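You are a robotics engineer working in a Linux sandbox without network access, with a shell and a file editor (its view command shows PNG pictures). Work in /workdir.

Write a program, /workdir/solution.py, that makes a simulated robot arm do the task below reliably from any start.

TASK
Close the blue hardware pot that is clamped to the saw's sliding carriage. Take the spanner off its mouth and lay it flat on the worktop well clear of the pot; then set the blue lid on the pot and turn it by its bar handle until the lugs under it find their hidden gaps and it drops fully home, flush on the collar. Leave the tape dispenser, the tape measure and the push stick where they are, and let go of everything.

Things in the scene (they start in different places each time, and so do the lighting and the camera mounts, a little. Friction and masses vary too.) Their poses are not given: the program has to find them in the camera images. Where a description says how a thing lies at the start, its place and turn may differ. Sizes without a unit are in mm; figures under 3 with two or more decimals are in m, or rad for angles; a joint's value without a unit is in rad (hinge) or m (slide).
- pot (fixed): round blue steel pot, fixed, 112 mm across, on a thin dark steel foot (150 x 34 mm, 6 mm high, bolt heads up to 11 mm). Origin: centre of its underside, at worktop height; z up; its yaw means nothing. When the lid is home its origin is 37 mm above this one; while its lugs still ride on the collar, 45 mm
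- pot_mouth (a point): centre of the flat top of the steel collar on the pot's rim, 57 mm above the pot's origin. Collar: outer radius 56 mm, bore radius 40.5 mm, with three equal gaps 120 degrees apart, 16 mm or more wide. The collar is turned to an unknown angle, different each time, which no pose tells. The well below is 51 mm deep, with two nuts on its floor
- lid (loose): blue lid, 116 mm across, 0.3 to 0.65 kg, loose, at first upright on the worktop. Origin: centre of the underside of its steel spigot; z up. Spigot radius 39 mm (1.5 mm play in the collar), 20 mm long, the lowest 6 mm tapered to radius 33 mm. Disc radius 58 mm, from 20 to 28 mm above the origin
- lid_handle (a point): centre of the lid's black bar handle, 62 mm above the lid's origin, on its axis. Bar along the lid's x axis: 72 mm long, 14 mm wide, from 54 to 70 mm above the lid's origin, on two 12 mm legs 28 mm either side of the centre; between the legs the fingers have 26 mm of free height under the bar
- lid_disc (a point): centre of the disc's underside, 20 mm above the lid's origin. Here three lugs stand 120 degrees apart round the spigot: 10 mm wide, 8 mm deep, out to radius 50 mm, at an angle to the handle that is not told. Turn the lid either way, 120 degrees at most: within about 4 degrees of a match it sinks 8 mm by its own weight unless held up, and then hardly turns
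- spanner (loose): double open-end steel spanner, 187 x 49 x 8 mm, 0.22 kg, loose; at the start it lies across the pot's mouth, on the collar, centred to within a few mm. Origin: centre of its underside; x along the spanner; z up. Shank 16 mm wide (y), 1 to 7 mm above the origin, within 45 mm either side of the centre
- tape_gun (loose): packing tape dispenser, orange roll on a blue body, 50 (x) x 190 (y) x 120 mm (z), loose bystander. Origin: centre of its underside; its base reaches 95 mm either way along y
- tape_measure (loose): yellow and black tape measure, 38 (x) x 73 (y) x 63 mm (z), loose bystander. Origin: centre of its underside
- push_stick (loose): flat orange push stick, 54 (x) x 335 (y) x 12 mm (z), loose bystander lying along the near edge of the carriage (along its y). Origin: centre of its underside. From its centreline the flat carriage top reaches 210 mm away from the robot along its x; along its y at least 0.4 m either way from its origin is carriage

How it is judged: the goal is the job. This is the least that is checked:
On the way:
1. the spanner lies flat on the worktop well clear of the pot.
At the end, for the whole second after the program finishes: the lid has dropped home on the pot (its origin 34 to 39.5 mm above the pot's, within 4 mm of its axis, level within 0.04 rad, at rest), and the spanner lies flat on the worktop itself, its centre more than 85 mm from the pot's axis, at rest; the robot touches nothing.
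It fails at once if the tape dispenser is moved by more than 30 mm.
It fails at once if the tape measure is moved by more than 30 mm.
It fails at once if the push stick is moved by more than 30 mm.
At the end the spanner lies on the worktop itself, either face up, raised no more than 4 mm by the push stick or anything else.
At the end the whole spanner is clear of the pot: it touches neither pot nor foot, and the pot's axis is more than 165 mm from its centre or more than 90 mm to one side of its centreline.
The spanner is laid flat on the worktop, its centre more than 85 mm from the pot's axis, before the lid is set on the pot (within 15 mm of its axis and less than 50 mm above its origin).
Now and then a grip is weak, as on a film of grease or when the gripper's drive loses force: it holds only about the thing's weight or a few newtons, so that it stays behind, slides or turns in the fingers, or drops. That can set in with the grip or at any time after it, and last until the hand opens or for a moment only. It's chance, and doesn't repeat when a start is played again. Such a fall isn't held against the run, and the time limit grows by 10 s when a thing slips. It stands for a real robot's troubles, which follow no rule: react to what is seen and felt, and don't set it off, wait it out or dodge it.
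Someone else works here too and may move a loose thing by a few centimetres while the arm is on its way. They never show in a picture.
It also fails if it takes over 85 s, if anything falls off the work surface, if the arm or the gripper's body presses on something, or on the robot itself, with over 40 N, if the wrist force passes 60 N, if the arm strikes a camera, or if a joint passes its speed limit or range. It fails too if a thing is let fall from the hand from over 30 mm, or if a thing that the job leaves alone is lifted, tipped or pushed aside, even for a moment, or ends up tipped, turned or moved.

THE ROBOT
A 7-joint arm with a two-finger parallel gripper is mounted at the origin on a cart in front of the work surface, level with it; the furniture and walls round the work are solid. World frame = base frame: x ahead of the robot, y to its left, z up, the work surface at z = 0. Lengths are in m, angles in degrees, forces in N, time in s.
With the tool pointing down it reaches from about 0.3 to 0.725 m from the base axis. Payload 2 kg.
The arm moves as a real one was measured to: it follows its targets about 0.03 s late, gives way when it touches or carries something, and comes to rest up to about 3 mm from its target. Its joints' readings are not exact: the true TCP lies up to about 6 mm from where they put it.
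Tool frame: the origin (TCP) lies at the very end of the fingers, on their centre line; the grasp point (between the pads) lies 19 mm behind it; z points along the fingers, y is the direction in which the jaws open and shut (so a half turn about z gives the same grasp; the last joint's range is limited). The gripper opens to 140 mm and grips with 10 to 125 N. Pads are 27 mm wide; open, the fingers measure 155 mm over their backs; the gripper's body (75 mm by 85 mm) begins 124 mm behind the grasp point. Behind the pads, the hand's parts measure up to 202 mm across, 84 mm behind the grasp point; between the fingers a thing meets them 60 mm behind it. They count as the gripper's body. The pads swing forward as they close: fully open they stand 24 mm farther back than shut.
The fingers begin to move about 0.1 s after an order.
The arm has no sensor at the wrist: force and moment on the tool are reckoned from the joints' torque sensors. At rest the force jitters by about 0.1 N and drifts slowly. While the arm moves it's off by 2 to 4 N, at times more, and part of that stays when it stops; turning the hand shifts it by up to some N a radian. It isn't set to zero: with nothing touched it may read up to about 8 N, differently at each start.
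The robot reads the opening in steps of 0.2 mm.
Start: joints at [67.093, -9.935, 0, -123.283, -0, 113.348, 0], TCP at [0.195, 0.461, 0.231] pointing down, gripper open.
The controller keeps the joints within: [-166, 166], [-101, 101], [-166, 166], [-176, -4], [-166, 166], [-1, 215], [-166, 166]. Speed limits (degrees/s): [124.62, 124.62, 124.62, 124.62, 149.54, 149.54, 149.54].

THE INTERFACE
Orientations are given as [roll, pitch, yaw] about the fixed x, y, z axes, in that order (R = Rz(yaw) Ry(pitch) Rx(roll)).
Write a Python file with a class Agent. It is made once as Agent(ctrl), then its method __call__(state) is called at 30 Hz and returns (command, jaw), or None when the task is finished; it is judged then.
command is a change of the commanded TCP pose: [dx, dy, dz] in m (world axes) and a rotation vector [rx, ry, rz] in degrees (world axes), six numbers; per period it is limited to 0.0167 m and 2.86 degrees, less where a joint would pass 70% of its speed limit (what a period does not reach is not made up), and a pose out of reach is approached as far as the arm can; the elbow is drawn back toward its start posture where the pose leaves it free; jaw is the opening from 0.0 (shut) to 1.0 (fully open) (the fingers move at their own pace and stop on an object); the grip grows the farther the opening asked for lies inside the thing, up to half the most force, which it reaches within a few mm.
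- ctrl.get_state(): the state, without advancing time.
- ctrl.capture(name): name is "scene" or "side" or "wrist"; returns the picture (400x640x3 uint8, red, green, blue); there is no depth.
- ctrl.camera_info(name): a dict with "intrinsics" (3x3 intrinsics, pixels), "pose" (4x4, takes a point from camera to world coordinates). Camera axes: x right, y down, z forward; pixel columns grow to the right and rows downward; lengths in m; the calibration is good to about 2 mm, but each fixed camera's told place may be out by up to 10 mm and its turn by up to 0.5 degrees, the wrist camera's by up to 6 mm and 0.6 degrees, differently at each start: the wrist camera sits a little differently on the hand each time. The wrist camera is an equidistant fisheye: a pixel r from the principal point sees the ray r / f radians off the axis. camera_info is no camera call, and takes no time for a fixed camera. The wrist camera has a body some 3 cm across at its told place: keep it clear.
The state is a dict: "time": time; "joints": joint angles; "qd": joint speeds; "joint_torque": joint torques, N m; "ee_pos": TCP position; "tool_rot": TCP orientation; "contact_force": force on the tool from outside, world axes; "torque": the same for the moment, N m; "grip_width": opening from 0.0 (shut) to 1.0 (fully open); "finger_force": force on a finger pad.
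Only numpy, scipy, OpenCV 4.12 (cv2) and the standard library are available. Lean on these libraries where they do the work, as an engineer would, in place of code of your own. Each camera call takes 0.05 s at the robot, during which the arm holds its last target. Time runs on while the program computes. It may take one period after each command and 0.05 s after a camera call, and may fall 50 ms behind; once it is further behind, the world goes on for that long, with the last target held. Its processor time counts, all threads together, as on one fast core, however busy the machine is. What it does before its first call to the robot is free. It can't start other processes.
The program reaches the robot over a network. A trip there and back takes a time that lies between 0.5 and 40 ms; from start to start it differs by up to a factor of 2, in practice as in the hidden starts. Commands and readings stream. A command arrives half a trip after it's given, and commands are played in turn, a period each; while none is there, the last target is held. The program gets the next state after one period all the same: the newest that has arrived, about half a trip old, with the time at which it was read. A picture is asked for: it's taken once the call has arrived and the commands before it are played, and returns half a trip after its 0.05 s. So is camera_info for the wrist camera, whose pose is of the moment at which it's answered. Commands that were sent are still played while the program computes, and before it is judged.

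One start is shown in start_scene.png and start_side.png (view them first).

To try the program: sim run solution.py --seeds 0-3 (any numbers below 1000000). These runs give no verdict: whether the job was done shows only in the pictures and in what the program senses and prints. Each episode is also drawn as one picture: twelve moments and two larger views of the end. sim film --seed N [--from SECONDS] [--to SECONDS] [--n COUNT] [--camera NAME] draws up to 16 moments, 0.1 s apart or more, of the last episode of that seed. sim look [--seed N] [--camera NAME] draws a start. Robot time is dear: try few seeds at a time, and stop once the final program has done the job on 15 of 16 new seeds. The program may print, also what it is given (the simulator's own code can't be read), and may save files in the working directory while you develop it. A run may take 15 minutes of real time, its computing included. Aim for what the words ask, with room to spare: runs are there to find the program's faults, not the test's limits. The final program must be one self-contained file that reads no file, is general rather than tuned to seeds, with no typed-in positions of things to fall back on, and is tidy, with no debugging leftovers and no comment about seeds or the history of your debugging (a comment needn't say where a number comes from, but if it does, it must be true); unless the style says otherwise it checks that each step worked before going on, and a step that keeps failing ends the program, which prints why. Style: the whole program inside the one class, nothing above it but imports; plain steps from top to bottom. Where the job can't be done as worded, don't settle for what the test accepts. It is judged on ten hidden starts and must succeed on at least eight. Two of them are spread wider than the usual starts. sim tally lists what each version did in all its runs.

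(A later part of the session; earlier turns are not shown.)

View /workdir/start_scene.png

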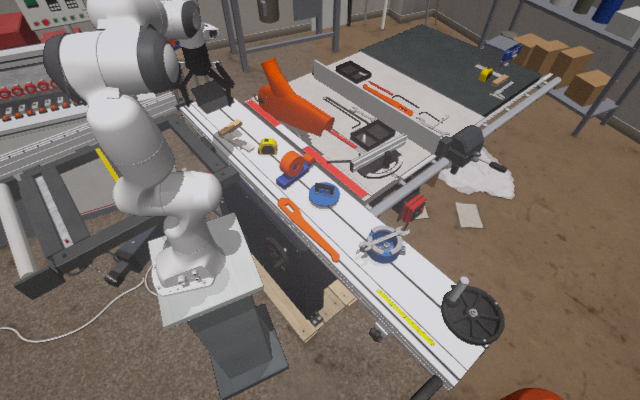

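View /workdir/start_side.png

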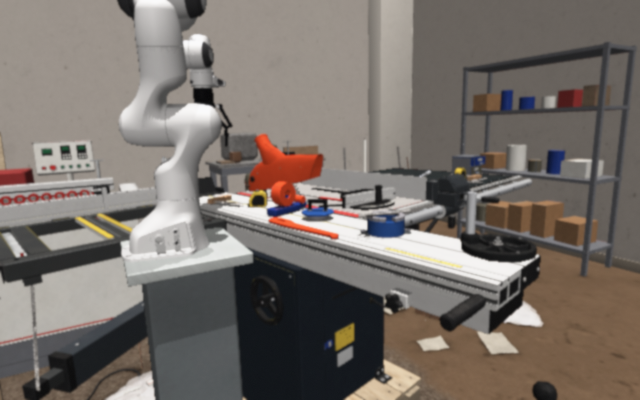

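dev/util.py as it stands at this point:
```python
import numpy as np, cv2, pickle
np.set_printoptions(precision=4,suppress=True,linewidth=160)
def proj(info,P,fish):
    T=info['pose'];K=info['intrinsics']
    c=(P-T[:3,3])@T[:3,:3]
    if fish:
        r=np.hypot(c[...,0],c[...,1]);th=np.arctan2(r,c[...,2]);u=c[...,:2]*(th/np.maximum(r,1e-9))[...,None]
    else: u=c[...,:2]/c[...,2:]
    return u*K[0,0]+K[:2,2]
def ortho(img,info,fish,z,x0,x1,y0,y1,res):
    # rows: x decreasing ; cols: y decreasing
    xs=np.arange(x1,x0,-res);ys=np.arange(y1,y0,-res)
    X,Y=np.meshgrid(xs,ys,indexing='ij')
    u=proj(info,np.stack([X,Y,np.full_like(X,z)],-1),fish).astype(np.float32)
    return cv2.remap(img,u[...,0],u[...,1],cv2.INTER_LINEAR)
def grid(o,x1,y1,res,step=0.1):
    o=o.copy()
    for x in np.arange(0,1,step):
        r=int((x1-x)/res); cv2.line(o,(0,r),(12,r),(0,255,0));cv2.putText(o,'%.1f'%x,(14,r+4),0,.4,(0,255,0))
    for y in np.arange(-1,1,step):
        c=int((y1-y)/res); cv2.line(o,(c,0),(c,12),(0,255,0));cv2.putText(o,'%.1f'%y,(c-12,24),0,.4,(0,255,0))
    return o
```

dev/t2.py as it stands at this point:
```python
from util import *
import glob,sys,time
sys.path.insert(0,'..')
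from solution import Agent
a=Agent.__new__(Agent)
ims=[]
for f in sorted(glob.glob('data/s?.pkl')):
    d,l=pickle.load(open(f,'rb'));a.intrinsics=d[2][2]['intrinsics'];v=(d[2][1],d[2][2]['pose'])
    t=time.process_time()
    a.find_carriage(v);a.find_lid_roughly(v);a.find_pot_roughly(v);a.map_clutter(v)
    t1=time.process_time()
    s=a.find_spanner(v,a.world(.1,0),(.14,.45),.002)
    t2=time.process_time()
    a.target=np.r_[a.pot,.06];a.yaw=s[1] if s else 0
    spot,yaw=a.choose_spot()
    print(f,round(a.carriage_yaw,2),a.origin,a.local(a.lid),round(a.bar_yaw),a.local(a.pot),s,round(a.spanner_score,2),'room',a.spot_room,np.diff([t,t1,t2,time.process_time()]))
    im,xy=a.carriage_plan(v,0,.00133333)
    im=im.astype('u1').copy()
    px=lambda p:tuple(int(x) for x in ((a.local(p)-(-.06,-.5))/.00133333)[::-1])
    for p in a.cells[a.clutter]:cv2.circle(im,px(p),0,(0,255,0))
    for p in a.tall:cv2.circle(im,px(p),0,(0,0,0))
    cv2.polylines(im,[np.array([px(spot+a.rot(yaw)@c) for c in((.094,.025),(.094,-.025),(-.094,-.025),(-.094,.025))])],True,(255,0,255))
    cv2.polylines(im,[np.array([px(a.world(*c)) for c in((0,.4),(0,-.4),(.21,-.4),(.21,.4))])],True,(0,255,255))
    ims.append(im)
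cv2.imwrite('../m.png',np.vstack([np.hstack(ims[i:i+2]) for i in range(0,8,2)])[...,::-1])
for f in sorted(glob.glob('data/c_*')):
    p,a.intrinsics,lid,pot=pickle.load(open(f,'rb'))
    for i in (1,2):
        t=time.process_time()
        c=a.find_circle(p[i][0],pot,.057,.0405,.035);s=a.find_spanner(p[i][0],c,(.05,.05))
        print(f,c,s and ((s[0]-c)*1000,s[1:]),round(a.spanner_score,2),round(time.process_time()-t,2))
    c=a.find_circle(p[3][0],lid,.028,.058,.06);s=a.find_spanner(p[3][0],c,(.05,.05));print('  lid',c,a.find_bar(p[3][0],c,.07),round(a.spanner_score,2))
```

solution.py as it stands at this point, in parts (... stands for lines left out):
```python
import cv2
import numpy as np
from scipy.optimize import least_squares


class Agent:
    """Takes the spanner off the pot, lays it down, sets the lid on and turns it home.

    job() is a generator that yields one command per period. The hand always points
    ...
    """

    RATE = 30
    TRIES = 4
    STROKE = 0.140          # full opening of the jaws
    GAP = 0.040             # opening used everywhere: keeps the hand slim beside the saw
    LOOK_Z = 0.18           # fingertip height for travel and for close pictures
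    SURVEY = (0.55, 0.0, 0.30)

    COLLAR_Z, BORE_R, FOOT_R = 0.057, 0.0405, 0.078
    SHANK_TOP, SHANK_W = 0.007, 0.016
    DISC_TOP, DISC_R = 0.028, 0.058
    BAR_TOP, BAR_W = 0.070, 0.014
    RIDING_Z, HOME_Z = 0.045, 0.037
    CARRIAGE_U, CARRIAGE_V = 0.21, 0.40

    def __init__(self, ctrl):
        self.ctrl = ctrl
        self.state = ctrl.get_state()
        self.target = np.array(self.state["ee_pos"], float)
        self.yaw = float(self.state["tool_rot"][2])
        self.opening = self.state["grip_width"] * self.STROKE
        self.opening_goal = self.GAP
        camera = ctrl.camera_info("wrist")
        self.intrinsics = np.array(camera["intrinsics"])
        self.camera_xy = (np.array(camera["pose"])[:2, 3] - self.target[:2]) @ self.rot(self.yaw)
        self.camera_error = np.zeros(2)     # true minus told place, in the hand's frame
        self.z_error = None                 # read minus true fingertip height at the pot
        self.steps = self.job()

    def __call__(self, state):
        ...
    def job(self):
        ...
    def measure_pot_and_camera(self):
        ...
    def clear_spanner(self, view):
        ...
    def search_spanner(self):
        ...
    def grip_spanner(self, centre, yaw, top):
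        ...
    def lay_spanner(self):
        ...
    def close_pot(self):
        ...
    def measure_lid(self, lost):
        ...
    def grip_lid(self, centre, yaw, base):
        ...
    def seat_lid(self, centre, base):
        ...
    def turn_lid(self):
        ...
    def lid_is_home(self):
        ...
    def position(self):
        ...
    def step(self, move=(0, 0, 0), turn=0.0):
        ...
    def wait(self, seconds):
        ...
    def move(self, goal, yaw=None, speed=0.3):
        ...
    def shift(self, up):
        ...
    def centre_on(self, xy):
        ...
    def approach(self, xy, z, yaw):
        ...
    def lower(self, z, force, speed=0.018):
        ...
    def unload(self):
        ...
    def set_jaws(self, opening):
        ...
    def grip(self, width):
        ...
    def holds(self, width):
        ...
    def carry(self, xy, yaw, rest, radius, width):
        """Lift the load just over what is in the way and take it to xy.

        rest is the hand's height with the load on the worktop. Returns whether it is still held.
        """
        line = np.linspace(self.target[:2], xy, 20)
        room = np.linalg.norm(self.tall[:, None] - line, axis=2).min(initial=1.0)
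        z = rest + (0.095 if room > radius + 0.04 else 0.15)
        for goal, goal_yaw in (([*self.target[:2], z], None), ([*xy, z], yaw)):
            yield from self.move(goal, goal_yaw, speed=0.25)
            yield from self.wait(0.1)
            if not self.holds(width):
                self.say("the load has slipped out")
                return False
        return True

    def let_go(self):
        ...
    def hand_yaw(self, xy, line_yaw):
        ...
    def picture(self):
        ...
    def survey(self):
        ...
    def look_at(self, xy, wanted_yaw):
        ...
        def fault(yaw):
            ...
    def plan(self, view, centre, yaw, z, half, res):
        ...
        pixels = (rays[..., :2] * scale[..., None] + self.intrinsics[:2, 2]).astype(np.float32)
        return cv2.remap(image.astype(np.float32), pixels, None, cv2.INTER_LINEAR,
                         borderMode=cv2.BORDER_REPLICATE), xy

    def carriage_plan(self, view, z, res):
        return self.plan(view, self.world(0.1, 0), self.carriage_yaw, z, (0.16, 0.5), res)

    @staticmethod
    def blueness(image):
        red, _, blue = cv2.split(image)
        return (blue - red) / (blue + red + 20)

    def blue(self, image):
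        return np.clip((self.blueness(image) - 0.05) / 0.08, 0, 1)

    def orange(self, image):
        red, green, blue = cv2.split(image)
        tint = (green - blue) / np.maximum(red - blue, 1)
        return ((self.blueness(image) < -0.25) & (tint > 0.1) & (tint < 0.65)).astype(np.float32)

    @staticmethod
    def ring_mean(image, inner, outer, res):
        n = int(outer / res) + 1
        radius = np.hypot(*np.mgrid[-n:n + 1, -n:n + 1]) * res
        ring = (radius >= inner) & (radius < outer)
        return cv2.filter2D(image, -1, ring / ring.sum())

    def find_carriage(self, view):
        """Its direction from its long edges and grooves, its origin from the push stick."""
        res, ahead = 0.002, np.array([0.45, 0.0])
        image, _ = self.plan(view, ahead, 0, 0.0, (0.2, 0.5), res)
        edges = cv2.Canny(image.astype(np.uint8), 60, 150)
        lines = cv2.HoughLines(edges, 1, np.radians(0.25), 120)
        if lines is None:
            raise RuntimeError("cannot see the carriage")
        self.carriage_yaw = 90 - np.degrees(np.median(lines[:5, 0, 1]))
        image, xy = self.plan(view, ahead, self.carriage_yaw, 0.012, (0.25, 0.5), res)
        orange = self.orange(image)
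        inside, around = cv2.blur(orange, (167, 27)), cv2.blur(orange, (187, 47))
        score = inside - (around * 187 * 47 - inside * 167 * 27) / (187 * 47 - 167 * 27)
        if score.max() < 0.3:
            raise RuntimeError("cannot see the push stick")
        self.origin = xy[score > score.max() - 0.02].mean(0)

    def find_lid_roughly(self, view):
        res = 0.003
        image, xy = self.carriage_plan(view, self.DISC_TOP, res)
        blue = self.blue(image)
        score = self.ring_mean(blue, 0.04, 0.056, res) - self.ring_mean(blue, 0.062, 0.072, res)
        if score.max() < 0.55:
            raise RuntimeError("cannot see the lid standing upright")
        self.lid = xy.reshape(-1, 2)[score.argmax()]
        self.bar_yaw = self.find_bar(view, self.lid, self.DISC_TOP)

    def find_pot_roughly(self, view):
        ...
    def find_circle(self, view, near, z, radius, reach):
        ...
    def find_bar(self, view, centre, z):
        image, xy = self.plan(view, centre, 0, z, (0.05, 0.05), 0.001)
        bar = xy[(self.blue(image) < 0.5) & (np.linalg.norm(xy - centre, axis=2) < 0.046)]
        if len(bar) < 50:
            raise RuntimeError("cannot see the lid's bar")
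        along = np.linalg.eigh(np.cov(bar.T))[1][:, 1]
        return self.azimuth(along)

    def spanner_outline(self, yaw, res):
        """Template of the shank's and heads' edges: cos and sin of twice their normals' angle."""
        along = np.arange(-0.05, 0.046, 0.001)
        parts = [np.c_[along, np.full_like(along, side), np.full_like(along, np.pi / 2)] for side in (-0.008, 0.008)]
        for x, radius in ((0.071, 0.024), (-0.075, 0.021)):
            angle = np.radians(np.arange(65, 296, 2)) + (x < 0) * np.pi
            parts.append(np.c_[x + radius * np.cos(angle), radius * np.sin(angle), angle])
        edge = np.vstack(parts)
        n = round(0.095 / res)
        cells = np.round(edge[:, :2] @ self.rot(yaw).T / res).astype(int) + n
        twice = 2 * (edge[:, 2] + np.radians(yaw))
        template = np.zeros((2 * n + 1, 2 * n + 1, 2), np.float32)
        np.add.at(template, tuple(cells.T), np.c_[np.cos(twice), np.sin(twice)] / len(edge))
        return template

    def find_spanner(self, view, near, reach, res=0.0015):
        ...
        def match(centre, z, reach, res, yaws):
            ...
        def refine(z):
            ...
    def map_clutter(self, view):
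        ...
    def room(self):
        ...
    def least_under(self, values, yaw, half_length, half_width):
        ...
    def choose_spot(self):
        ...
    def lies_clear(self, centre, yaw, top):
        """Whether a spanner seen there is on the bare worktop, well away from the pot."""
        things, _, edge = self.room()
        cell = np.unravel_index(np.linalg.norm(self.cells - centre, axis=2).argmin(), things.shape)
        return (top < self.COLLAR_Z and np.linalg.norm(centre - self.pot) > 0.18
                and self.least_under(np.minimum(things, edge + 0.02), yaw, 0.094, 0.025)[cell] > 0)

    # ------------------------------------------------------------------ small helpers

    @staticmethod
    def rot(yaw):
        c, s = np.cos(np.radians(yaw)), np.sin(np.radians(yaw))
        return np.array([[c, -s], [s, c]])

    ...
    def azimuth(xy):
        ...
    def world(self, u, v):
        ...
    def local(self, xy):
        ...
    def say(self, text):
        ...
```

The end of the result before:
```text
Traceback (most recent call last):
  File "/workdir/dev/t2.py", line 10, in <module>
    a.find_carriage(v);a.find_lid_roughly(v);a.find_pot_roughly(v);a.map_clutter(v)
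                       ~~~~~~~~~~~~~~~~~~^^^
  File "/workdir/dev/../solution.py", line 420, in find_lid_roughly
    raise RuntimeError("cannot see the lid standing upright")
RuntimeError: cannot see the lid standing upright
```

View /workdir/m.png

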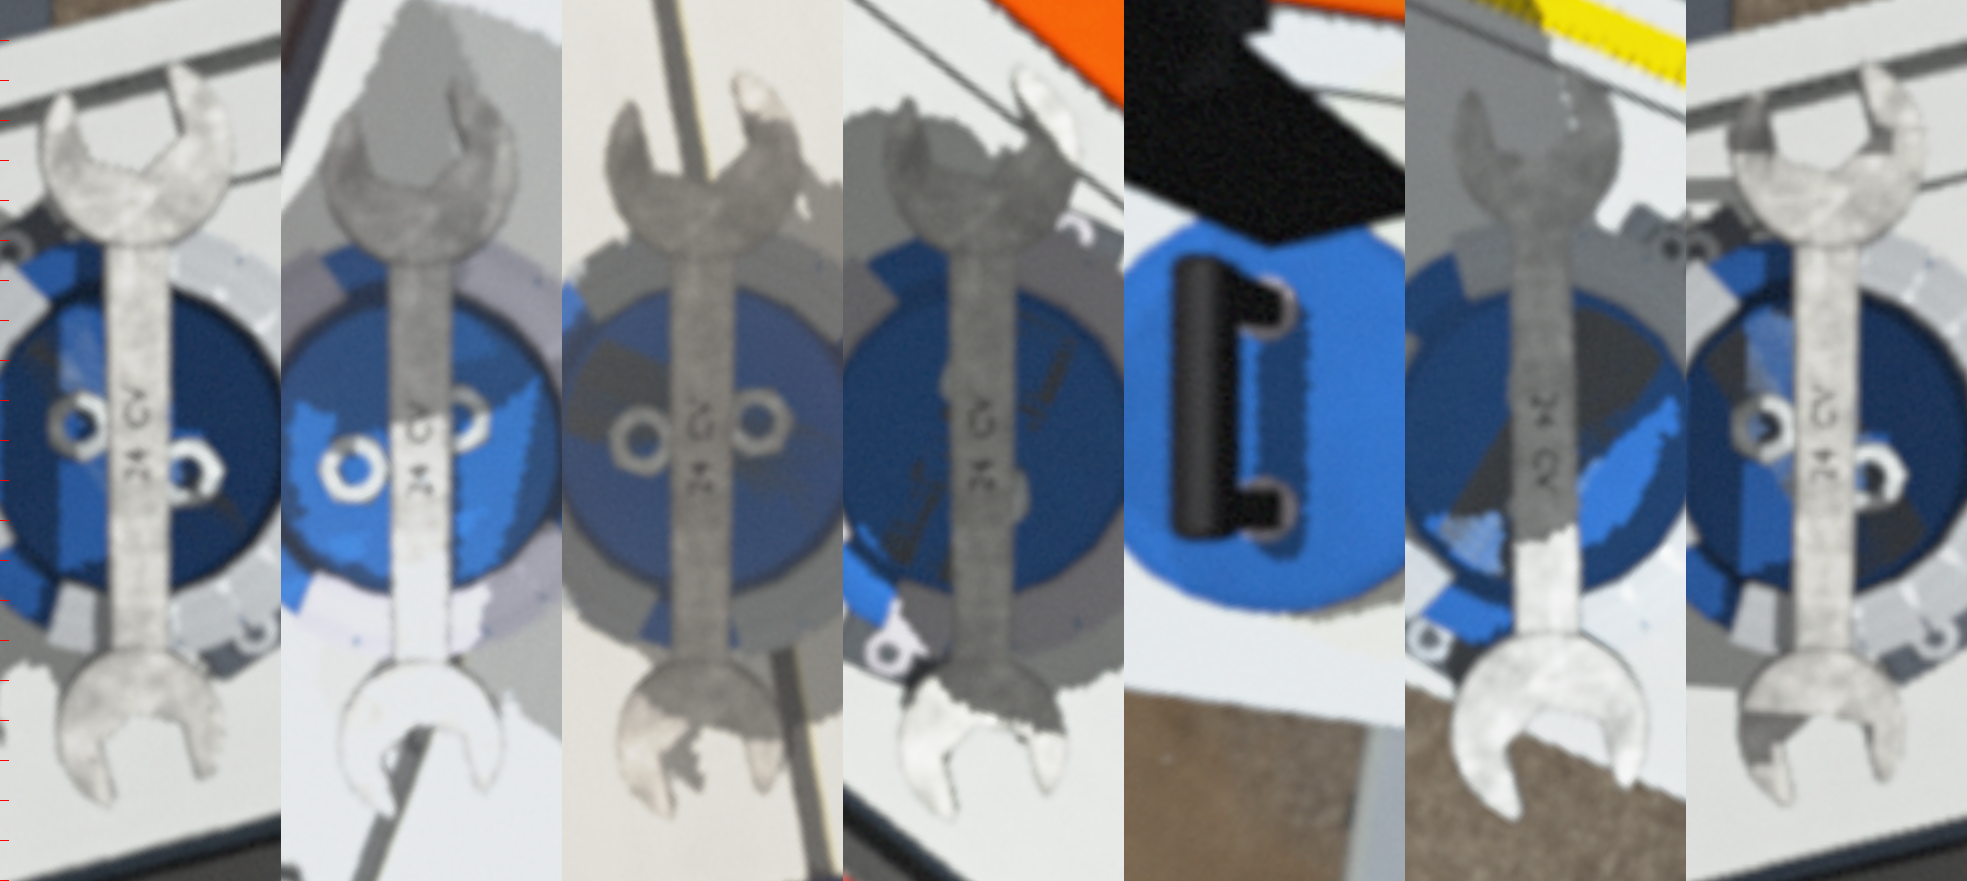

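```bash
cd /workdir/dev; cat > t3.py <<'E'
from util import *
import glob,sys,time
sys.path.insert(0,'..')
from solution import Agent
a=Agent.__new__(Agent)
for f in sorted(glob.glob('data/s?.pkl')):
    d,l=pickle.load(open(f,'rb'));a.intrinsics=d[2][2]['intrinsics'];v=(d[2][1],d[2][2]['pose'])
    a.find_carriage(v);print(a.carriage_yaw,a.origin)
    image,xy=a.carriage_plan(v,.028,.003);b=a.blue(image);print(b.dtype,b.max(),a.ring_mean(b,.04,.056,.003).max())
E
python3 t3.py
```

```text
15.000008 [ 0.7309 -0.4333]
float32 1.0 0.14622466
15.000008 [ 0.7264 -0.4352]
float32 1.0 0.14173046
15.000008 [ 0.7288 -0.4355]
float32 1.0 0.07061162
14.750008 [ 0.7274 -0.4356]
float32 1.0 0.17943665
14.5 [ 0.3601 -0.0218]
float32 1.0 0.9992459
15.250008 [ 0.5403 -0.2205]
float32 1.0 0.99567974
15.000008 [ 0.7293 -0.4354]
float32 1.0 0.111422434
15.250008 [ 0.7284 -0.4283]
float32 1.0 0.1376363
```

```bash
cd /workdir/dev; cat > t3.py <<'E'
from util import *
import glob,sys,time
sys.path.insert(0,'..')
from solution import Agent
a=Agent.__new__(Agent);ims=[]
for f in sorted(glob.glob('data/s?.pkl'))[:6]:
    d,l=pickle.load(open(f,'rb'));a.intrinsics=d[2][2]['intrinsics'];v=(d[2][1],d[2][2]['pose'])
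    im,xy=a.plan(v,np.array([.45,0]),15,.012,(.25,.5),.002)
    ims.append(np.hstack([im,np.dstack([a.orange(im)*255]*3)]).astype('u1'))
cv2.imwrite('../m.png',np.vstack(ims)[...,::-1])
E
python3 t3.py
```

View /workdir/m.png

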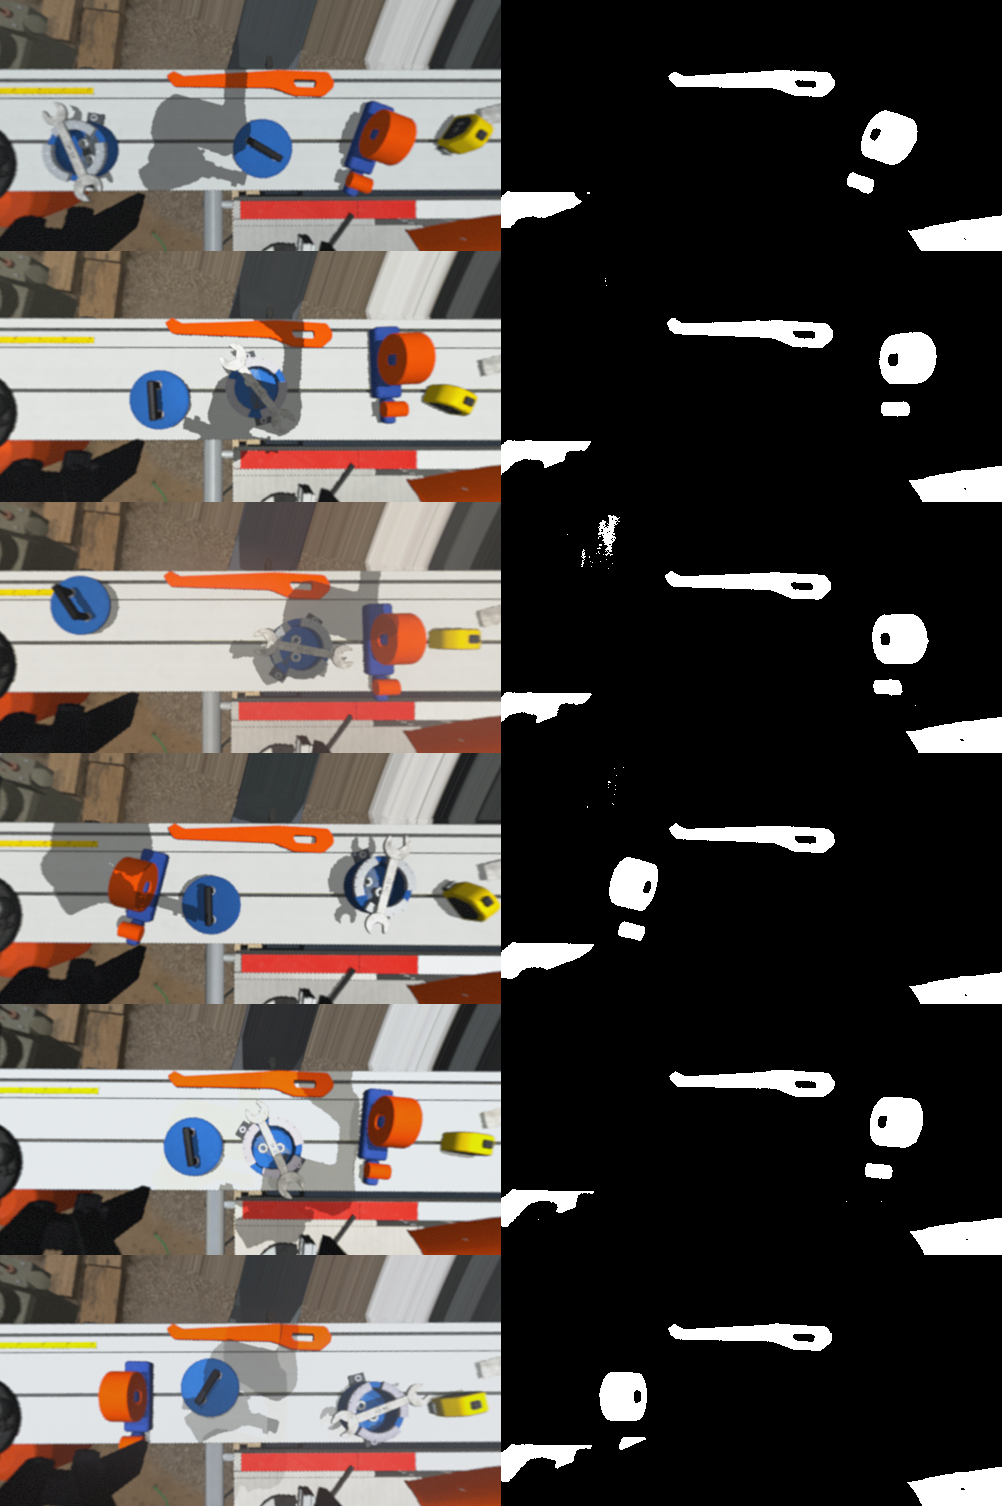

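```bash
cd /workdir; python3 - <<'E'
s=open('solution.py').read()
a=s.index('        image, xy = self.plan(view, ahead, self.carriage_yaw, 0.012');b=s.index('    def find_lid_roughly')
s=s[:a]+'''        image, xy = self.plan(view, ahead, self.carriage_yaw, 0.012, (0.22, 0.45), res)
        stick = np.pad(np.ones((25, 167), np.float32), 10)
        score = cv2.matchTemplate(self.orange(image), stick, cv2.TM_CCOEFF_NORMED)
        if score.max() < 0.45:
            raise RuntimeError("cannot see the push stick")
        row, column = np.argwhere(score > score.max() - 0.02).mean(0).round().astype(int)
        self.origin = xy[row + stick.shape[0] // 2, column + stick.shape[1] // 2]

'''+s[b:]
open('solution.py','w').write(s)
E
cd dev; python3 t2.py
```

View /workdir/m.png

```text
data/s0.pkl 15.0 [ 0.3683 -0.0198] [0.13  0.021] 74 [ 0.133 -0.303] (array([ 0.5829, -0.2988]), np.int64(39), 0.064) 0.77 room 0.020999985 [0.1962 7.2851 3.2268]
data/s1.pkl 15.0 [ 0.3674 -0.0242] [ 0.133 -0.174] -161 [0.115 0.018] (array([ 0.4094, -0.2117]), np.int64(103), 0.064) 0.55 room 0.0351504 [0.1979 6.8825 1.9319]
data/s2.pkl 15.0 [ 0.3704 -0.0275] [ 0.04  -0.324] 53 [0.124 0.09 ] (array([0.4675, 0.101 ]), np.int64(274), 0.064) 0.62 room 0.050265353 [0.1876 6.9701 2.6729]
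data/s3.pkl 14.75 [ 0.3721 -0.0184] [ 0.133 -0.078] -164 [0.094 0.225] (array([0.3999, 0.2412]), np.int64(180), 0.064) 0.7 room 0.011075913 [0.149  6.5266 2.2676]
data/s4.pkl 14.5 [ 0.3604 -0.0211] [ 0.127 -0.114] -157 [0.136 0.045] (array([0.4763, 0.0502]), np.int64(41), 0.064) 0.61 room 0.051887445 [0.1511 6.3937 2.941 ]
data/s5.pkl 15.25 [ 0.367  -0.0226] [ 0.1   -0.078] 163 [0.139 0.222] (array([0.4418, 0.2393]), np.int64(307), 0.064) 0.67 room 0.0087876 [0.1575 6.4518 1.8196]
data/s6.pkl 15.0 [ 0.364  -0.0189] [0.07  0.261] 150 [ 0.121 -0.303] (array([ 0.5708, -0.3041]), np.int64(22), 0.064) 0.68 room 0.027524868 [0.1343 6.6498 1.4272]
data/s7.pkl 15.25 [ 0.3676 -0.0246] [ 0.112 -0.084] 135 [ 0.139 -0.21 ] (array([ 0.5626, -0.2077]), np.int64(182), 0.064) 0.66 room 0.040000003 [0.1732 6.3369 1.6839]
data/c_404_225.pkl [0.402  0.2367] (array([-0.1315,  0.4824]), (np.int64(179), 0.064)) 0.59 2.54
data/c_404_225.pkl [0.3942 0.2401] (array([-0.1315,  0.4824]), (np.int64(180), 0.064)) 0.58 2.55
  lid [ 0.5334 -0.0684] -163.55205685334758 0.37
data/c_437_258.pkl [0.4482 0.2436] (array([-2.675 ,  0.3072]), (np.int64(305), 0.064)) 0.64 2.39
data/c_437_258.pkl [0.4482 0.2425] (array([-1.9296, -0.5261]), (np.int64(307), 0.064)) 0.68 2.53
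  lid [ 0.4838 -0.0741] 163.0710270374811 0.36
data/c_463_93.pkl [0.4626 0.0996] (array([1.4472, 0.3945]), (np.int64(274), 0.064)) 0.66 2.48
data/c_463_93.pkl [0.4677 0.1049] (array([1.1841, 1.3593]), (np.int64(274), 0.064)) 0.64 2.35
  lid [ 0.4939 -0.3292] 47.83958512487328 0.41
data/c_476_24.pkl [0.4705 0.0164] (array([-1.0963,  0.2194]), (np.int64(234), 0.064)) 0.59 2.39
data/c_476_24.pkl [0.4699 0.0165] (array([-1.3157, -0.8769]), (np.int64(233), 0.064)) 0.66 2.32
  lid [ 0.5266 -0.137 ] -161.4105054909166 0.34
data/c_479_57.pkl [0.4781 0.0512] (array([1.535 , 1.9732]), (np.int64(40), 0.064)) 0.62 2.41
data/c_479_57.pkl [0.4741 0.0428] (array([2.7628, 1.2715]), (np.int64(41), 0.064)) 0.65 2.76
  lid [ 0.512  -0.1047] -156.97185690351174 0.36
data/c_572_-282.pkl [ 0.577  -0.3016] (array([1.0526, 1.8417]), (np.int64(39), 0.064)) 0.74 2.66
data/c_572_-282.pkl [ 0.578  -0.2952] (array([1.0526, 1.8417]), (np.int64(39), 0.064)) 0.63 2.51
  lid [0.4856 0.0376] 74.13531887761404 0.31
```

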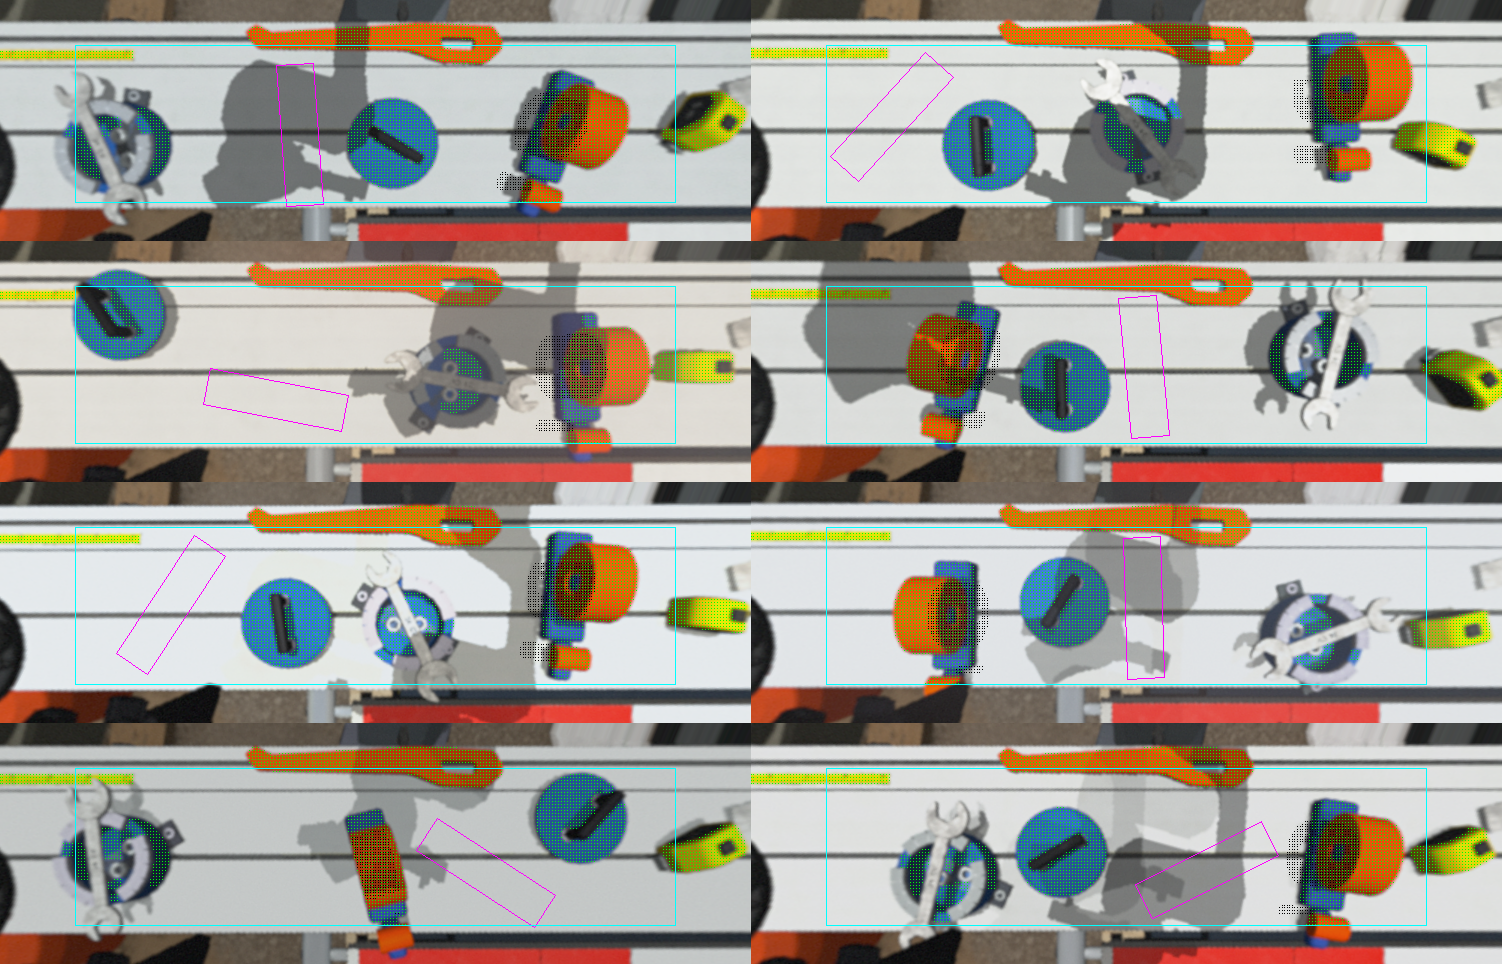

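```bash
cd /workdir; python3 - <<'E'
s=open('solution.py').read()
a=s.index('    def spanner_outline');b=s.index('    # ------------------------------------------------------------------ small helpers')
s=s[:a]+'''    def match_spanner(self, view, near, z, reach, res, stride, yaws):
        """Best fit of the spanner's outline to the picture's edges: score, centre, yaw, z."""
        along = np.linspace(-0.05, 0.044, 10)
        outline = [np.c_[np.tile(along, 2), np.repeat((-0.008, 0.008), 10), np.full(20, np.pi / 2)]]
        for x, radius in self.HEADS:
            angle = np.radians(np.linspace(65, 295, 20)) + (x < 0) * np.pi
            outline.append(np.c_[x + radius * np.cos(angle), radius * np.sin(angle), angle])
        outline = np.array(outline)

        # Edges as complex numbers at twice their angle, so that either contrast counts.
        n = round(0.1 / res)
        image, xy = self.plan(view, near, self.carriage_yaw, z, np.add(reach, n * res), res)
        down, across = np.gradient(cv2.GaussianBlur(np.log(image[..., 0] + 20), (0, 0), 0.0008 / res), res)
        edges = np.dstack([down ** 2 - across ** 2, 2 * down * across]) / (down ** 2 + across ** 2 + 64)[..., None]
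        edges = cv2.GaussianBlur(edges.astype(np.float32), (0, 0), 0.5 * stride).view(np.complex64)[..., 0]
        shifted = np.lib.stride_tricks.sliding_window_view(edges, np.subtract(edges.shape, 2 * n))
        shifted, centres = shifted[:, :, ::stride, ::stride], xy[n:-n:stride, n:-n:stride].reshape(-1, 2)

        fits = []
        for yaw in yaws:
            turn = yaw - self.carriage_yaw
            cells = np.round(outline[..., :2] @ self.rot(turn).T / res).astype(int) + n
            normals = np.exp(-2j * (outline[..., 2] + np.radians(turn))).astype(np.complex64)
            parts = (shifted[cells[..., 0], cells[..., 1]] * normals[..., None, None]).real.mean(axis=1)
            score = (parts.mean(axis=0) + parts.min(axis=0)) / 2
            fits.append((score.max(), centres[score.argmax()], yaw, z))
        return max(fits, key=lambda fit: fit[0])

    def find_spanner(self, view, near, reach, res=0.0015):
        """Centre, yaw and height of the shank's top, on the worktop or on the pot, or None."""
        places = [(near, self.SHANK_TOP, reach)]
        if (abs(self.local(self.pot) - self.local(near)) < np.add(reach, 0.05)).all():
            places.append((self.pot, self.SHANK_TOP + self.COLLAR_Z, (0.045, 0.045)))
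        fits = []
        for middle, z, half in places:
            _, centre, yaw, _ = self.match_spanner(view, middle, z, half, res, 2, range(0, 180, 3))
            yaws = [yaw + turn + end for turn in range(-3, 4) for end in (0, 180)]
            fits.append(self.match_spanner(view, centre, z, (0.007, 0.007), 0.001, 1, yaws))
        score, *spanner = max(fits, key=lambda fit: fit[0])
        self.spanner_score = score
        return spanner if score > 0.3 else None

    # ------------------------------------------------------------------ free room

    def map_clutter(self, view):
        """Distance from each cell of the worktop to the nearest coloured thing, and to the dispenser."""
        image, self.cells = self.carriage_plan(view, 0.0, self.CELL)
        u = self.local(self.cells)[..., 0]
        orange = self.orange(image) > 0
        coloured = (np.ptp(image, axis=2) / (image.max(axis=2) + 20) > 0.22).astype(np.uint8)
        solid = cv2.morphologyEx(coloured, cv2.MORPH_OPEN, np.ones((5, 5))) > 0     # not the flat ruler
        clutter = (solid | orange) & (u > -0.03) & (u < self.CARRIAGE_U)
        self.to_clutter = cv2.distanceTransform((~clutter).astype(np.uint8), cv2.DIST_L2, 5) * self.CELL
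        roll = self.cells[clutter & orange & (u > 0.035)]
        camera = view[1][:3, 3]
        self.dispenser = KDTree(roll + (camera[:2] - roll) * 0.08 / camera[2])

    def room(self, centres, yaw):
        """Free margin round a spanner at each of the centres; negative where it may not lie."""
        def margin(x, radius):
            xy = centres + self.rot(yaw) @ (x, 0)
            u, v = self.local(xy).T
            cell = (self.local(xy) - self.local(self.cells[0, 0])) / self.CELL
            return np.min([map_coordinates(self.to_clutter, cell.T, order=1) - radius,
                           np.linalg.norm(xy - self.pot, axis=1) - self.FOOT_R - radius,
                           np.linalg.norm(xy - self.lid, axis=1) - self.DISC_R - radius - 0.01,
                           2 * np.min([u + 0.02 - radius, self.CARRIAGE_U - u - radius,
                                       self.CARRIAGE_V - abs(v) - radius], axis=0) + 0.025], axis=0)

        to_pot = self.pot - centres
        from_pot = np.maximum(np.linalg.norm(to_pot, axis=1) - 0.17, abs(to_pot @ self.rot(yaw))[:, 1] - 0.095)
        shank = ((-0.035, 0.012), (0.0, 0.012), (0.035, 0.012))
        return np.min([from_pot] + [margin(*part) for part in self.HEADS + shank], axis=0)

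    def choose_spot(self):
        """The roomiest place for the spanner and the hand, preferring a short way and a small turn."""
        spots = self.cells[::2, ::2].reshape(-1, 2)
        u = self.local(spots)[:, 0]
        spots = spots[(abs(np.linalg.norm(spots, axis=1) - 0.51) < 0.17) & (u > 0.02) & (u < 0.17)]
        way = np.linalg.norm(spots - self.target[:2], axis=1)
        options = []
        for turn in range(-90, 90, 10):
            yaw = self.yaw + turn
            room = self.room(spots, yaw)
            for side in (-0.05, 0.05):
                free = room > 0
                knuckles = spots[free] + self.rot(yaw) @ (0, side)
                room[free] = np.minimum(room[free], self.dispenser.query(knuckles)[0] - 0.025)
            score = np.minimum(room, 0.05) - 0.03 * way - 5e-5 * abs(turn)
            best = score.argmax()
            options.append((score[best], room[best], yaw, spots[best]))
        _, room, yaw, spot = max(options, key=lambda option: option[0])
        self.spot_room = room
        if room < 0.003:
            raise RuntimeError("no room for the spanner on the carriage")
        return spot, self.hand_yaw(spot, yaw)

    def lies_clear(self, centre, yaw, top):
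        """Whether a spanner seen there is on the bare worktop, well away from the pot."""
        return top < self.COLLAR_Z and self.room(centre[None], yaw)[0] > 0

'''+s[b:]
s=s.replace("from scipy.optimize import least_squares","from scipy.ndimage import map_coordinates\nfrom scipy.optimize import least_squares\nfrom scipy.spatial import KDTree")
s=s.replace("    DISC_TOP, DISC_R =","    HEADS = ((0.071, 0.024), (-0.075, 0.021))       # place along the spanner, radius\n    DISC_TOP, DISC_R =")
s=s.replace("    SURVEY = (0.55, 0.0, 0.30)\n","    SURVEY = (0.55, 0.0, 0.30)\n    CELL = 0.004            # grid of the clutter map\n")
s=s.replace("room = np.linalg.norm(self.tall[:, None] - line, axis=2).min(initial=1.0)","room = self.dispenser.query(line)[0].min()")
s=s.replace("        self.ctrl = ctrl\n","        cv2.setNumThreads(1)\n        self.ctrl = ctrl\n")
open('solution.py','w').write(s)
t=open('dev/t2.py').read()
t=t.replace("a.cells[a.clutter]","a.cells[a.to_clutter==0]").replace("a.tall","a.dispenser.data").replace("ims=[]","ims=[];cv2.setNumThreads(1)")
open('dev/t2.py','w').write(t)
E
cd dev; OMP_NUM_THREADS=1 OPENBLAS_NUM_THREADS=1 python3 t2.py
```

View /workdir/m.png

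```text
data/s0.pkl 15.0 [ 0.3683 -0.0198] [0.13  0.021] 74 [ 0.133 -0.303] [array([ 0.5829, -0.2988]), 39, 0.064] 0.72 room 0.039440907537937164 [0.1945 1.1315 0.0931]
data/s1.pkl 15.0 [ 0.3674 -0.0242] [ 0.133 -0.174] -161 [0.115 0.018] [array([0.4765, 0.0247]), 52, 0.064] 0.46 room 0.05594705417752266 [0.1644 0.6388 0.0674]
data/s2.pkl 15.0 [ 0.3704 -0.0275] [ 0.04  -0.324] 53 [0.124 0.09 ] [array([0.4657, 0.1077]), 95, 0.064] 0.6 room 0.051431374481446 [0.1497 0.6051 0.0772]
data/s3.pkl 14.75 [ 0.3721 -0.0184] [ 0.133 -0.078] -164 [0.094 0.225] [array([0.3999, 0.2412]), 180, 0.064] 0.65 room 0.03199999779462814 [0.1383 0.6683 0.0752]
data/s4.pkl 14.5 [ 0.3604 -0.0211] [ 0.127 -0.114] -157 [0.136 0.045] [array([0.4768, 0.0482]), 39, 0.064] 0.6 room 0.05178550107685128 [0.1591 0.7458 0.1073]
data/s5.pkl 15.25 [ 0.367  -0.0226] [ 0.1   -0.078] 163 [0.139 0.222] [array([0.4418, 0.2393]), 307, 0.064] 0.61 room 0.02853072412977651 [0.1941 0.6906 0.1038]
data/s6.pkl 15.0 [ 0.364  -0.0189] [0.07  0.261] 150 [ 0.121 -0.303] [array([ 0.5655, -0.3076]), 202, 0.064] 0.62 room 0.03763453973041255 [0.1915 0.7002 0.1045]
data/s7.pkl 15.25 [ 0.3676 -0.0246] [ 0.112 -0.084] 135 [ 0.139 -0.21 ] [array([0.5453, 0.2094]), 120, 0.007] 0.44 room 0.0471503883600235 [0.1804 0.7278 0.112 ]
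data/c_404_225.pkl [0.402  0.2367] (array([ 20.522 , -12.5438]), [13, 0.007]) 0.35 0.11
data/c_404_225.pkl [0.3942 0.2401] (array([ 16.6629, -13.5959]), [15, 0.007]) 0.42 0.1
  lid [ 0.5334 -0.0684] -163.55205685334758 0.29
data/c_437_258.pkl [0.4482 0.2436] (array([-26.5748,   0.5286]), [112, 0.007]) 0.43 0.1
data/c_437_258.pkl [0.4482 0.2425] (array([38.4153,  1.663 ]), [278, 0.007]) 0.39 0.11
  lid [ 0.4838 -0.0741] 163.0710270374811 0.23
data/c_463_93.pkl [0.4626 0.0996] (array([29.0355, 55.0767]), [127, 0.007]) 0.32 0.1
data/c_463_93.pkl [0.4677 0.1049] None 0.3 0.11
  lid [ 0.4939 -0.3292] 47.83958512487328 0.32
data/c_476_24.pkl [0.4705 0.0164] (array([50.3431, -0.2676]), [86, 0.007]) 0.34 0.11
data/c_476_24.pkl [0.4699 0.0165] (array([  0.8759, -12.7174]), [223, 0.007]) 0.39 0.1
  lid [ 0.5266 -0.137 ] -161.4105054909166 0.28
data/c_479_57.pkl [0.4781 0.0512] (array([-34.8182,  11.7557]), [249, 0.007]) 0.37 0.09
data/c_479_57.pkl [0.4741 0.0428] (array([-39.6421,  10.4405]), [247, 0.007]) 0.39 0.09
  lid [ 0.512  -0.1047] -156.97185690351174 0.27
data/c_572_-282.pkl [ 0.577  -0.3016] (array([-17.2753,  31.0494]), [194, 0.007]) 0.4 0.08
data/c_572_-282.pkl [ 0.578  -0.2952] (array([ 5.6176, 49.7287]), [3, 0.007]) 0.34 0.08
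  lid [0.4856 0.0376] 74.13531887761404 0.27
```

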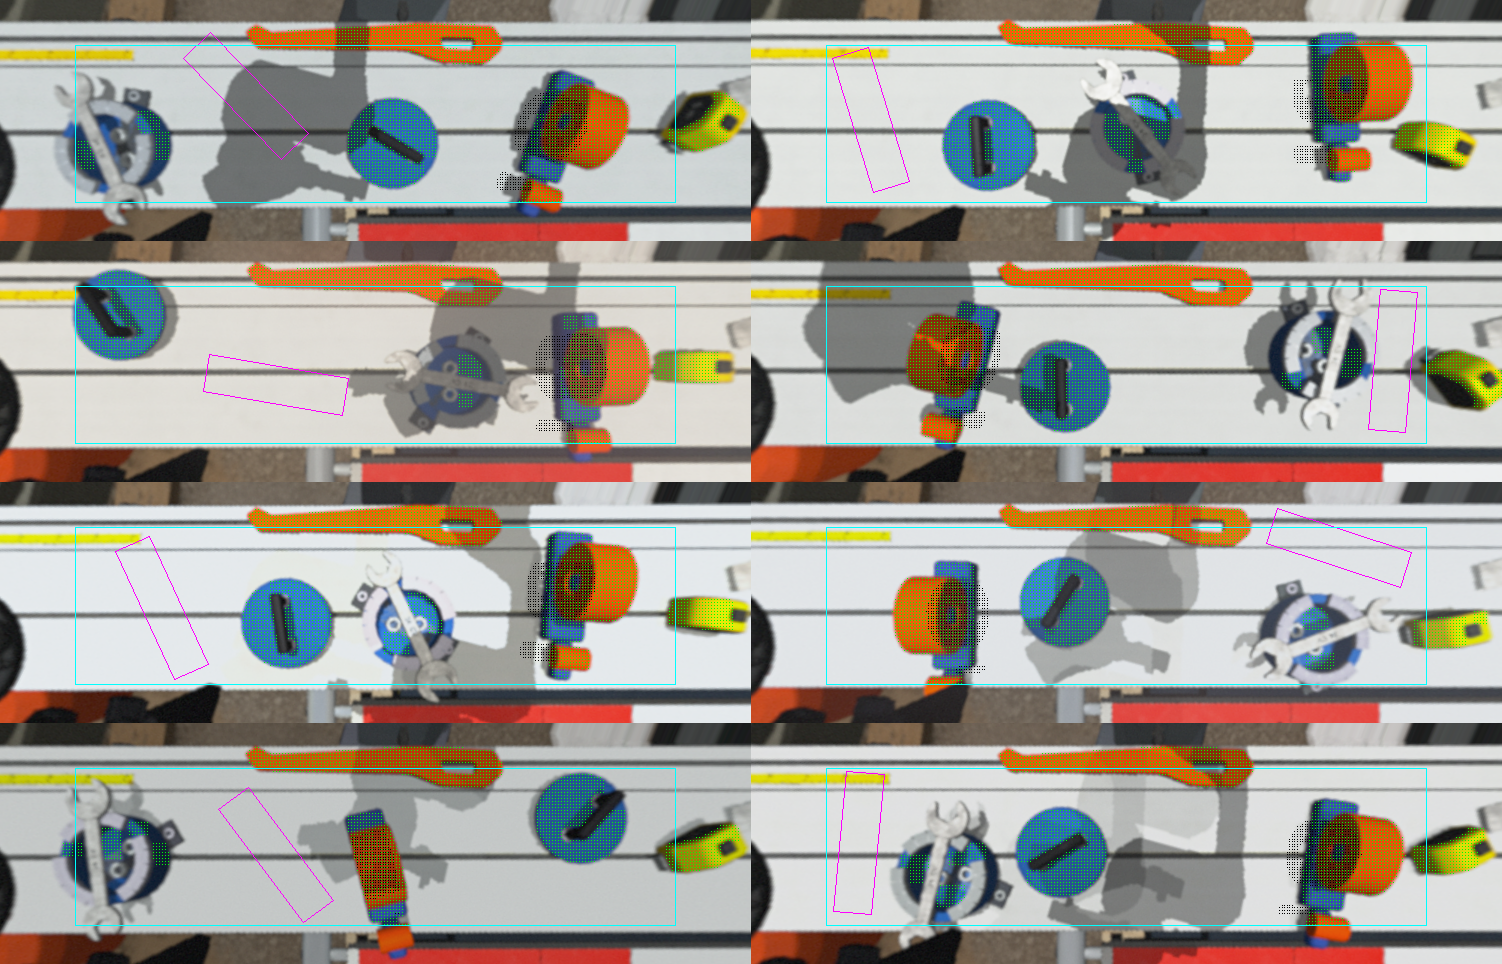

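```bash
cd /workdir; python3 - <<'E'
s=open('solution.py').read()
s=s.replace("res, 2, range(0, 180, 3))","res, 2, range(0, 360, 4))")
s=s.replace("""        shifted = np.lib.stride_tricks.sliding_window_view(edges, np.subtract(edges.shape, 2 * n))
        shifted, centres = shifted[:, :, ::stride, ::stride], xy[n:-n:stride, n:-n:stride].reshape(-1, 2)
""","""        shifted = np.lib.stride_tricks.sliding_window_view(edges, np.subtract(edges.shape, 2 * n))
        shifted, centres = shifted[:, :, ::stride, ::stride], xy[n:-n:stride, n:-n:stride].reshape(-1, 2)
        steel = ~self.coloured(image)[n:-n:stride, n:-n:stride]
""")
s=s.replace("score = (parts.mean(axis=0) + parts.min(axis=0)) / 2","score = steel * (parts.mean(axis=0) + parts.min(axis=0)) / 2")
s=s.replace("""        coloured = (np.ptp(image, axis=2) / (image.max(axis=2) + 20) > 0.22).astype(np.uint8)
        solid = cv2.morphologyEx(coloured, cv2.MORPH_OPEN, np.ones((5, 5))) > 0     # not the flat ruler
""","""        dark = image.max(axis=2) < 0.33 * np.percentile(image, 80)
        marked = cv2.morphologyEx((self.coloured(image) | dark).astype(np.uint8), cv2.MORPH_CLOSE, np.ones((3, 3)))
        solid = cv2.morphologyEx(marked, cv2.MORPH_OPEN, np.ones((7, 7))) > 0       # not grooves or the ruler
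""")
s=s.replace("""    @staticmethod
    def ring_mean""","""    @staticmethod
    def coloured(image):
        red, green, blue = cv2.split(image)
        most, least = np.maximum(np.maximum(red, green), blue), np.minimum(np.minimum(red, green), blue)
        return (most - least) / (most + 20) > 0.22

    @staticmethod
    def ring_mean""")
open('solution.py','w').write(s)
t=open('dev/t2.py').read()
t=t.replace("    for i in (1,2):","    a.pot=pot\n    for i in (1,2):")
open('dev/t2.py','w').write(t)
E
cd dev; OMP_NUM_THREADS=1 OPENBLAS_NUM_THREADS=1 python3 t2.py
```

View /workdir/m.png

```text
data/s0.pkl 15.0 [ 0.3683 -0.0198] [0.13  0.021] 74 [ 0.133 -0.303] [array([ 0.5829, -0.2988]), 39, 0.064] 0.72 room 0.039440907537937164 [0.1877 1.3978 0.081 ]
data/s1.pkl 15.0 [ 0.3674 -0.0242] [ 0.133 -0.174] -161 [0.115 0.018] [array([0.4765, 0.0247]), 52, 0.064] 0.46 room 0.05594705417752266 [0.1655 0.7906 0.0594]
data/s2.pkl 15.0 [ 0.3704 -0.0275] [ 0.04  -0.324] 53 [0.124 0.09 ] [array([0.4657, 0.1077]), 455, 0.064] 0.6 room 0.051431374481446 [0.1189 0.7167 0.0815]
data/s3.pkl 14.75 [ 0.3721 -0.0184] [ 0.133 -0.078] -164 [0.094 0.225] [array([0.3999, 0.2412]), 180, 0.064] 0.65 room 0.03298152983188629 [0.1248 0.7265 0.0739]
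data/s4.pkl 14.5 [ 0.3604 -0.0211] [ 0.127 -0.114] -157 [0.136 0.045] [array([0.4768, 0.0482]), 39, 0.064] 0.6 room 0.05178550107685128 [0.1203 0.7563 0.0728]
data/s5.pkl 15.25 [ 0.367  -0.0226] [ 0.1   -0.078] 163 [0.139 0.222] [array([0.4418, 0.2393]), 307, 0.064] 0.61 room 0.02853072412977651 [0.1496 0.9418 0.1029]
data/s6.pkl 15.0 [ 0.364  -0.0189] [0.07  0.261] 150 [ 0.121 -0.303] [array([ 0.5655, -0.3076]), 202, 0.064] 0.62 room 0.03763453973041255 [0.1849 0.9843 0.0769]
data/s7.pkl 15.25 [ 0.3676 -0.0246] [ 0.112 -0.084] 135 [ 0.139 -0.21 ] [array([ 0.5645, -0.2072]), 182, 0.064] 0.59 room 0.050098759567877016 [0.1507 0.873  0.0762]
data/c_404_225.pkl [0.402  0.2367] (array([0.4938, 1.4132]), [180, 0.064]) 0.56 0.16
data/c_404_225.pkl [0.3942 0.2401] (array([-1.9745,  1.3643]), [180, 0.064]) 0.57 0.16
  lid [ 0.5334 -0.0684] -163.55205685334758 0.24
data/c_437_258.pkl [0.4482 0.2436] (array([-2.1498,  0.2348]), [305, 0.064]) 0.63 0.16
data/c_437_258.pkl [0.4482 0.2425] (array([-1.6423, -0.5734]), [307, 0.064]) 0.66 0.16
  lid [ 0.4838 -0.0741] 163.0710270374811 0.26
data/c_463_93.pkl [0.4626 0.0996] (array([1.2634, 1.6902]), [274, 0.064]) 0.62 0.16
data/c_463_93.pkl [0.4677 0.1049] (array([0.8916, 1.7977]), [274, 0.064]) 0.6 0.16
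  lid [ 0.4939 -0.3292] 47.83958512487328 0.32
data/c_476_24.pkl [0.4705 0.0164] (array([-0.9265,  0.6823]), [234, 0.064]) 0.46 0.15
data/c_476_24.pkl [0.4699 0.0165] (array([-0.6154,  1.5321]), [233, 0.064]) 0.62 0.16
  lid [ 0.5266 -0.137 ] -161.4105054909166 0.24
data/c_479_57.pkl [0.4781 0.0512] (array([1.0261, 1.6771]), [40, 0.064]) 0.62 0.16
data/c_479_57.pkl [0.4741 0.0428] (array([3.1853, 1.2868]), [41, 0.064]) 0.65 0.16
  lid [ 0.512  -0.1047] -156.97185690351174 0.32
data/c_572_-282.pkl [ 0.577  -0.3016] (array([1.2579, 0.5374]), [39, 0.064]) 0.67 0.15
data/c_572_-282.pkl [ 0.578  -0.2952] (array([-1.3035, -0.0352]), [40, 0.064]) 0.54 0.14
  lid [0.4856 0.0376] 74.13531887761404 0.31
```

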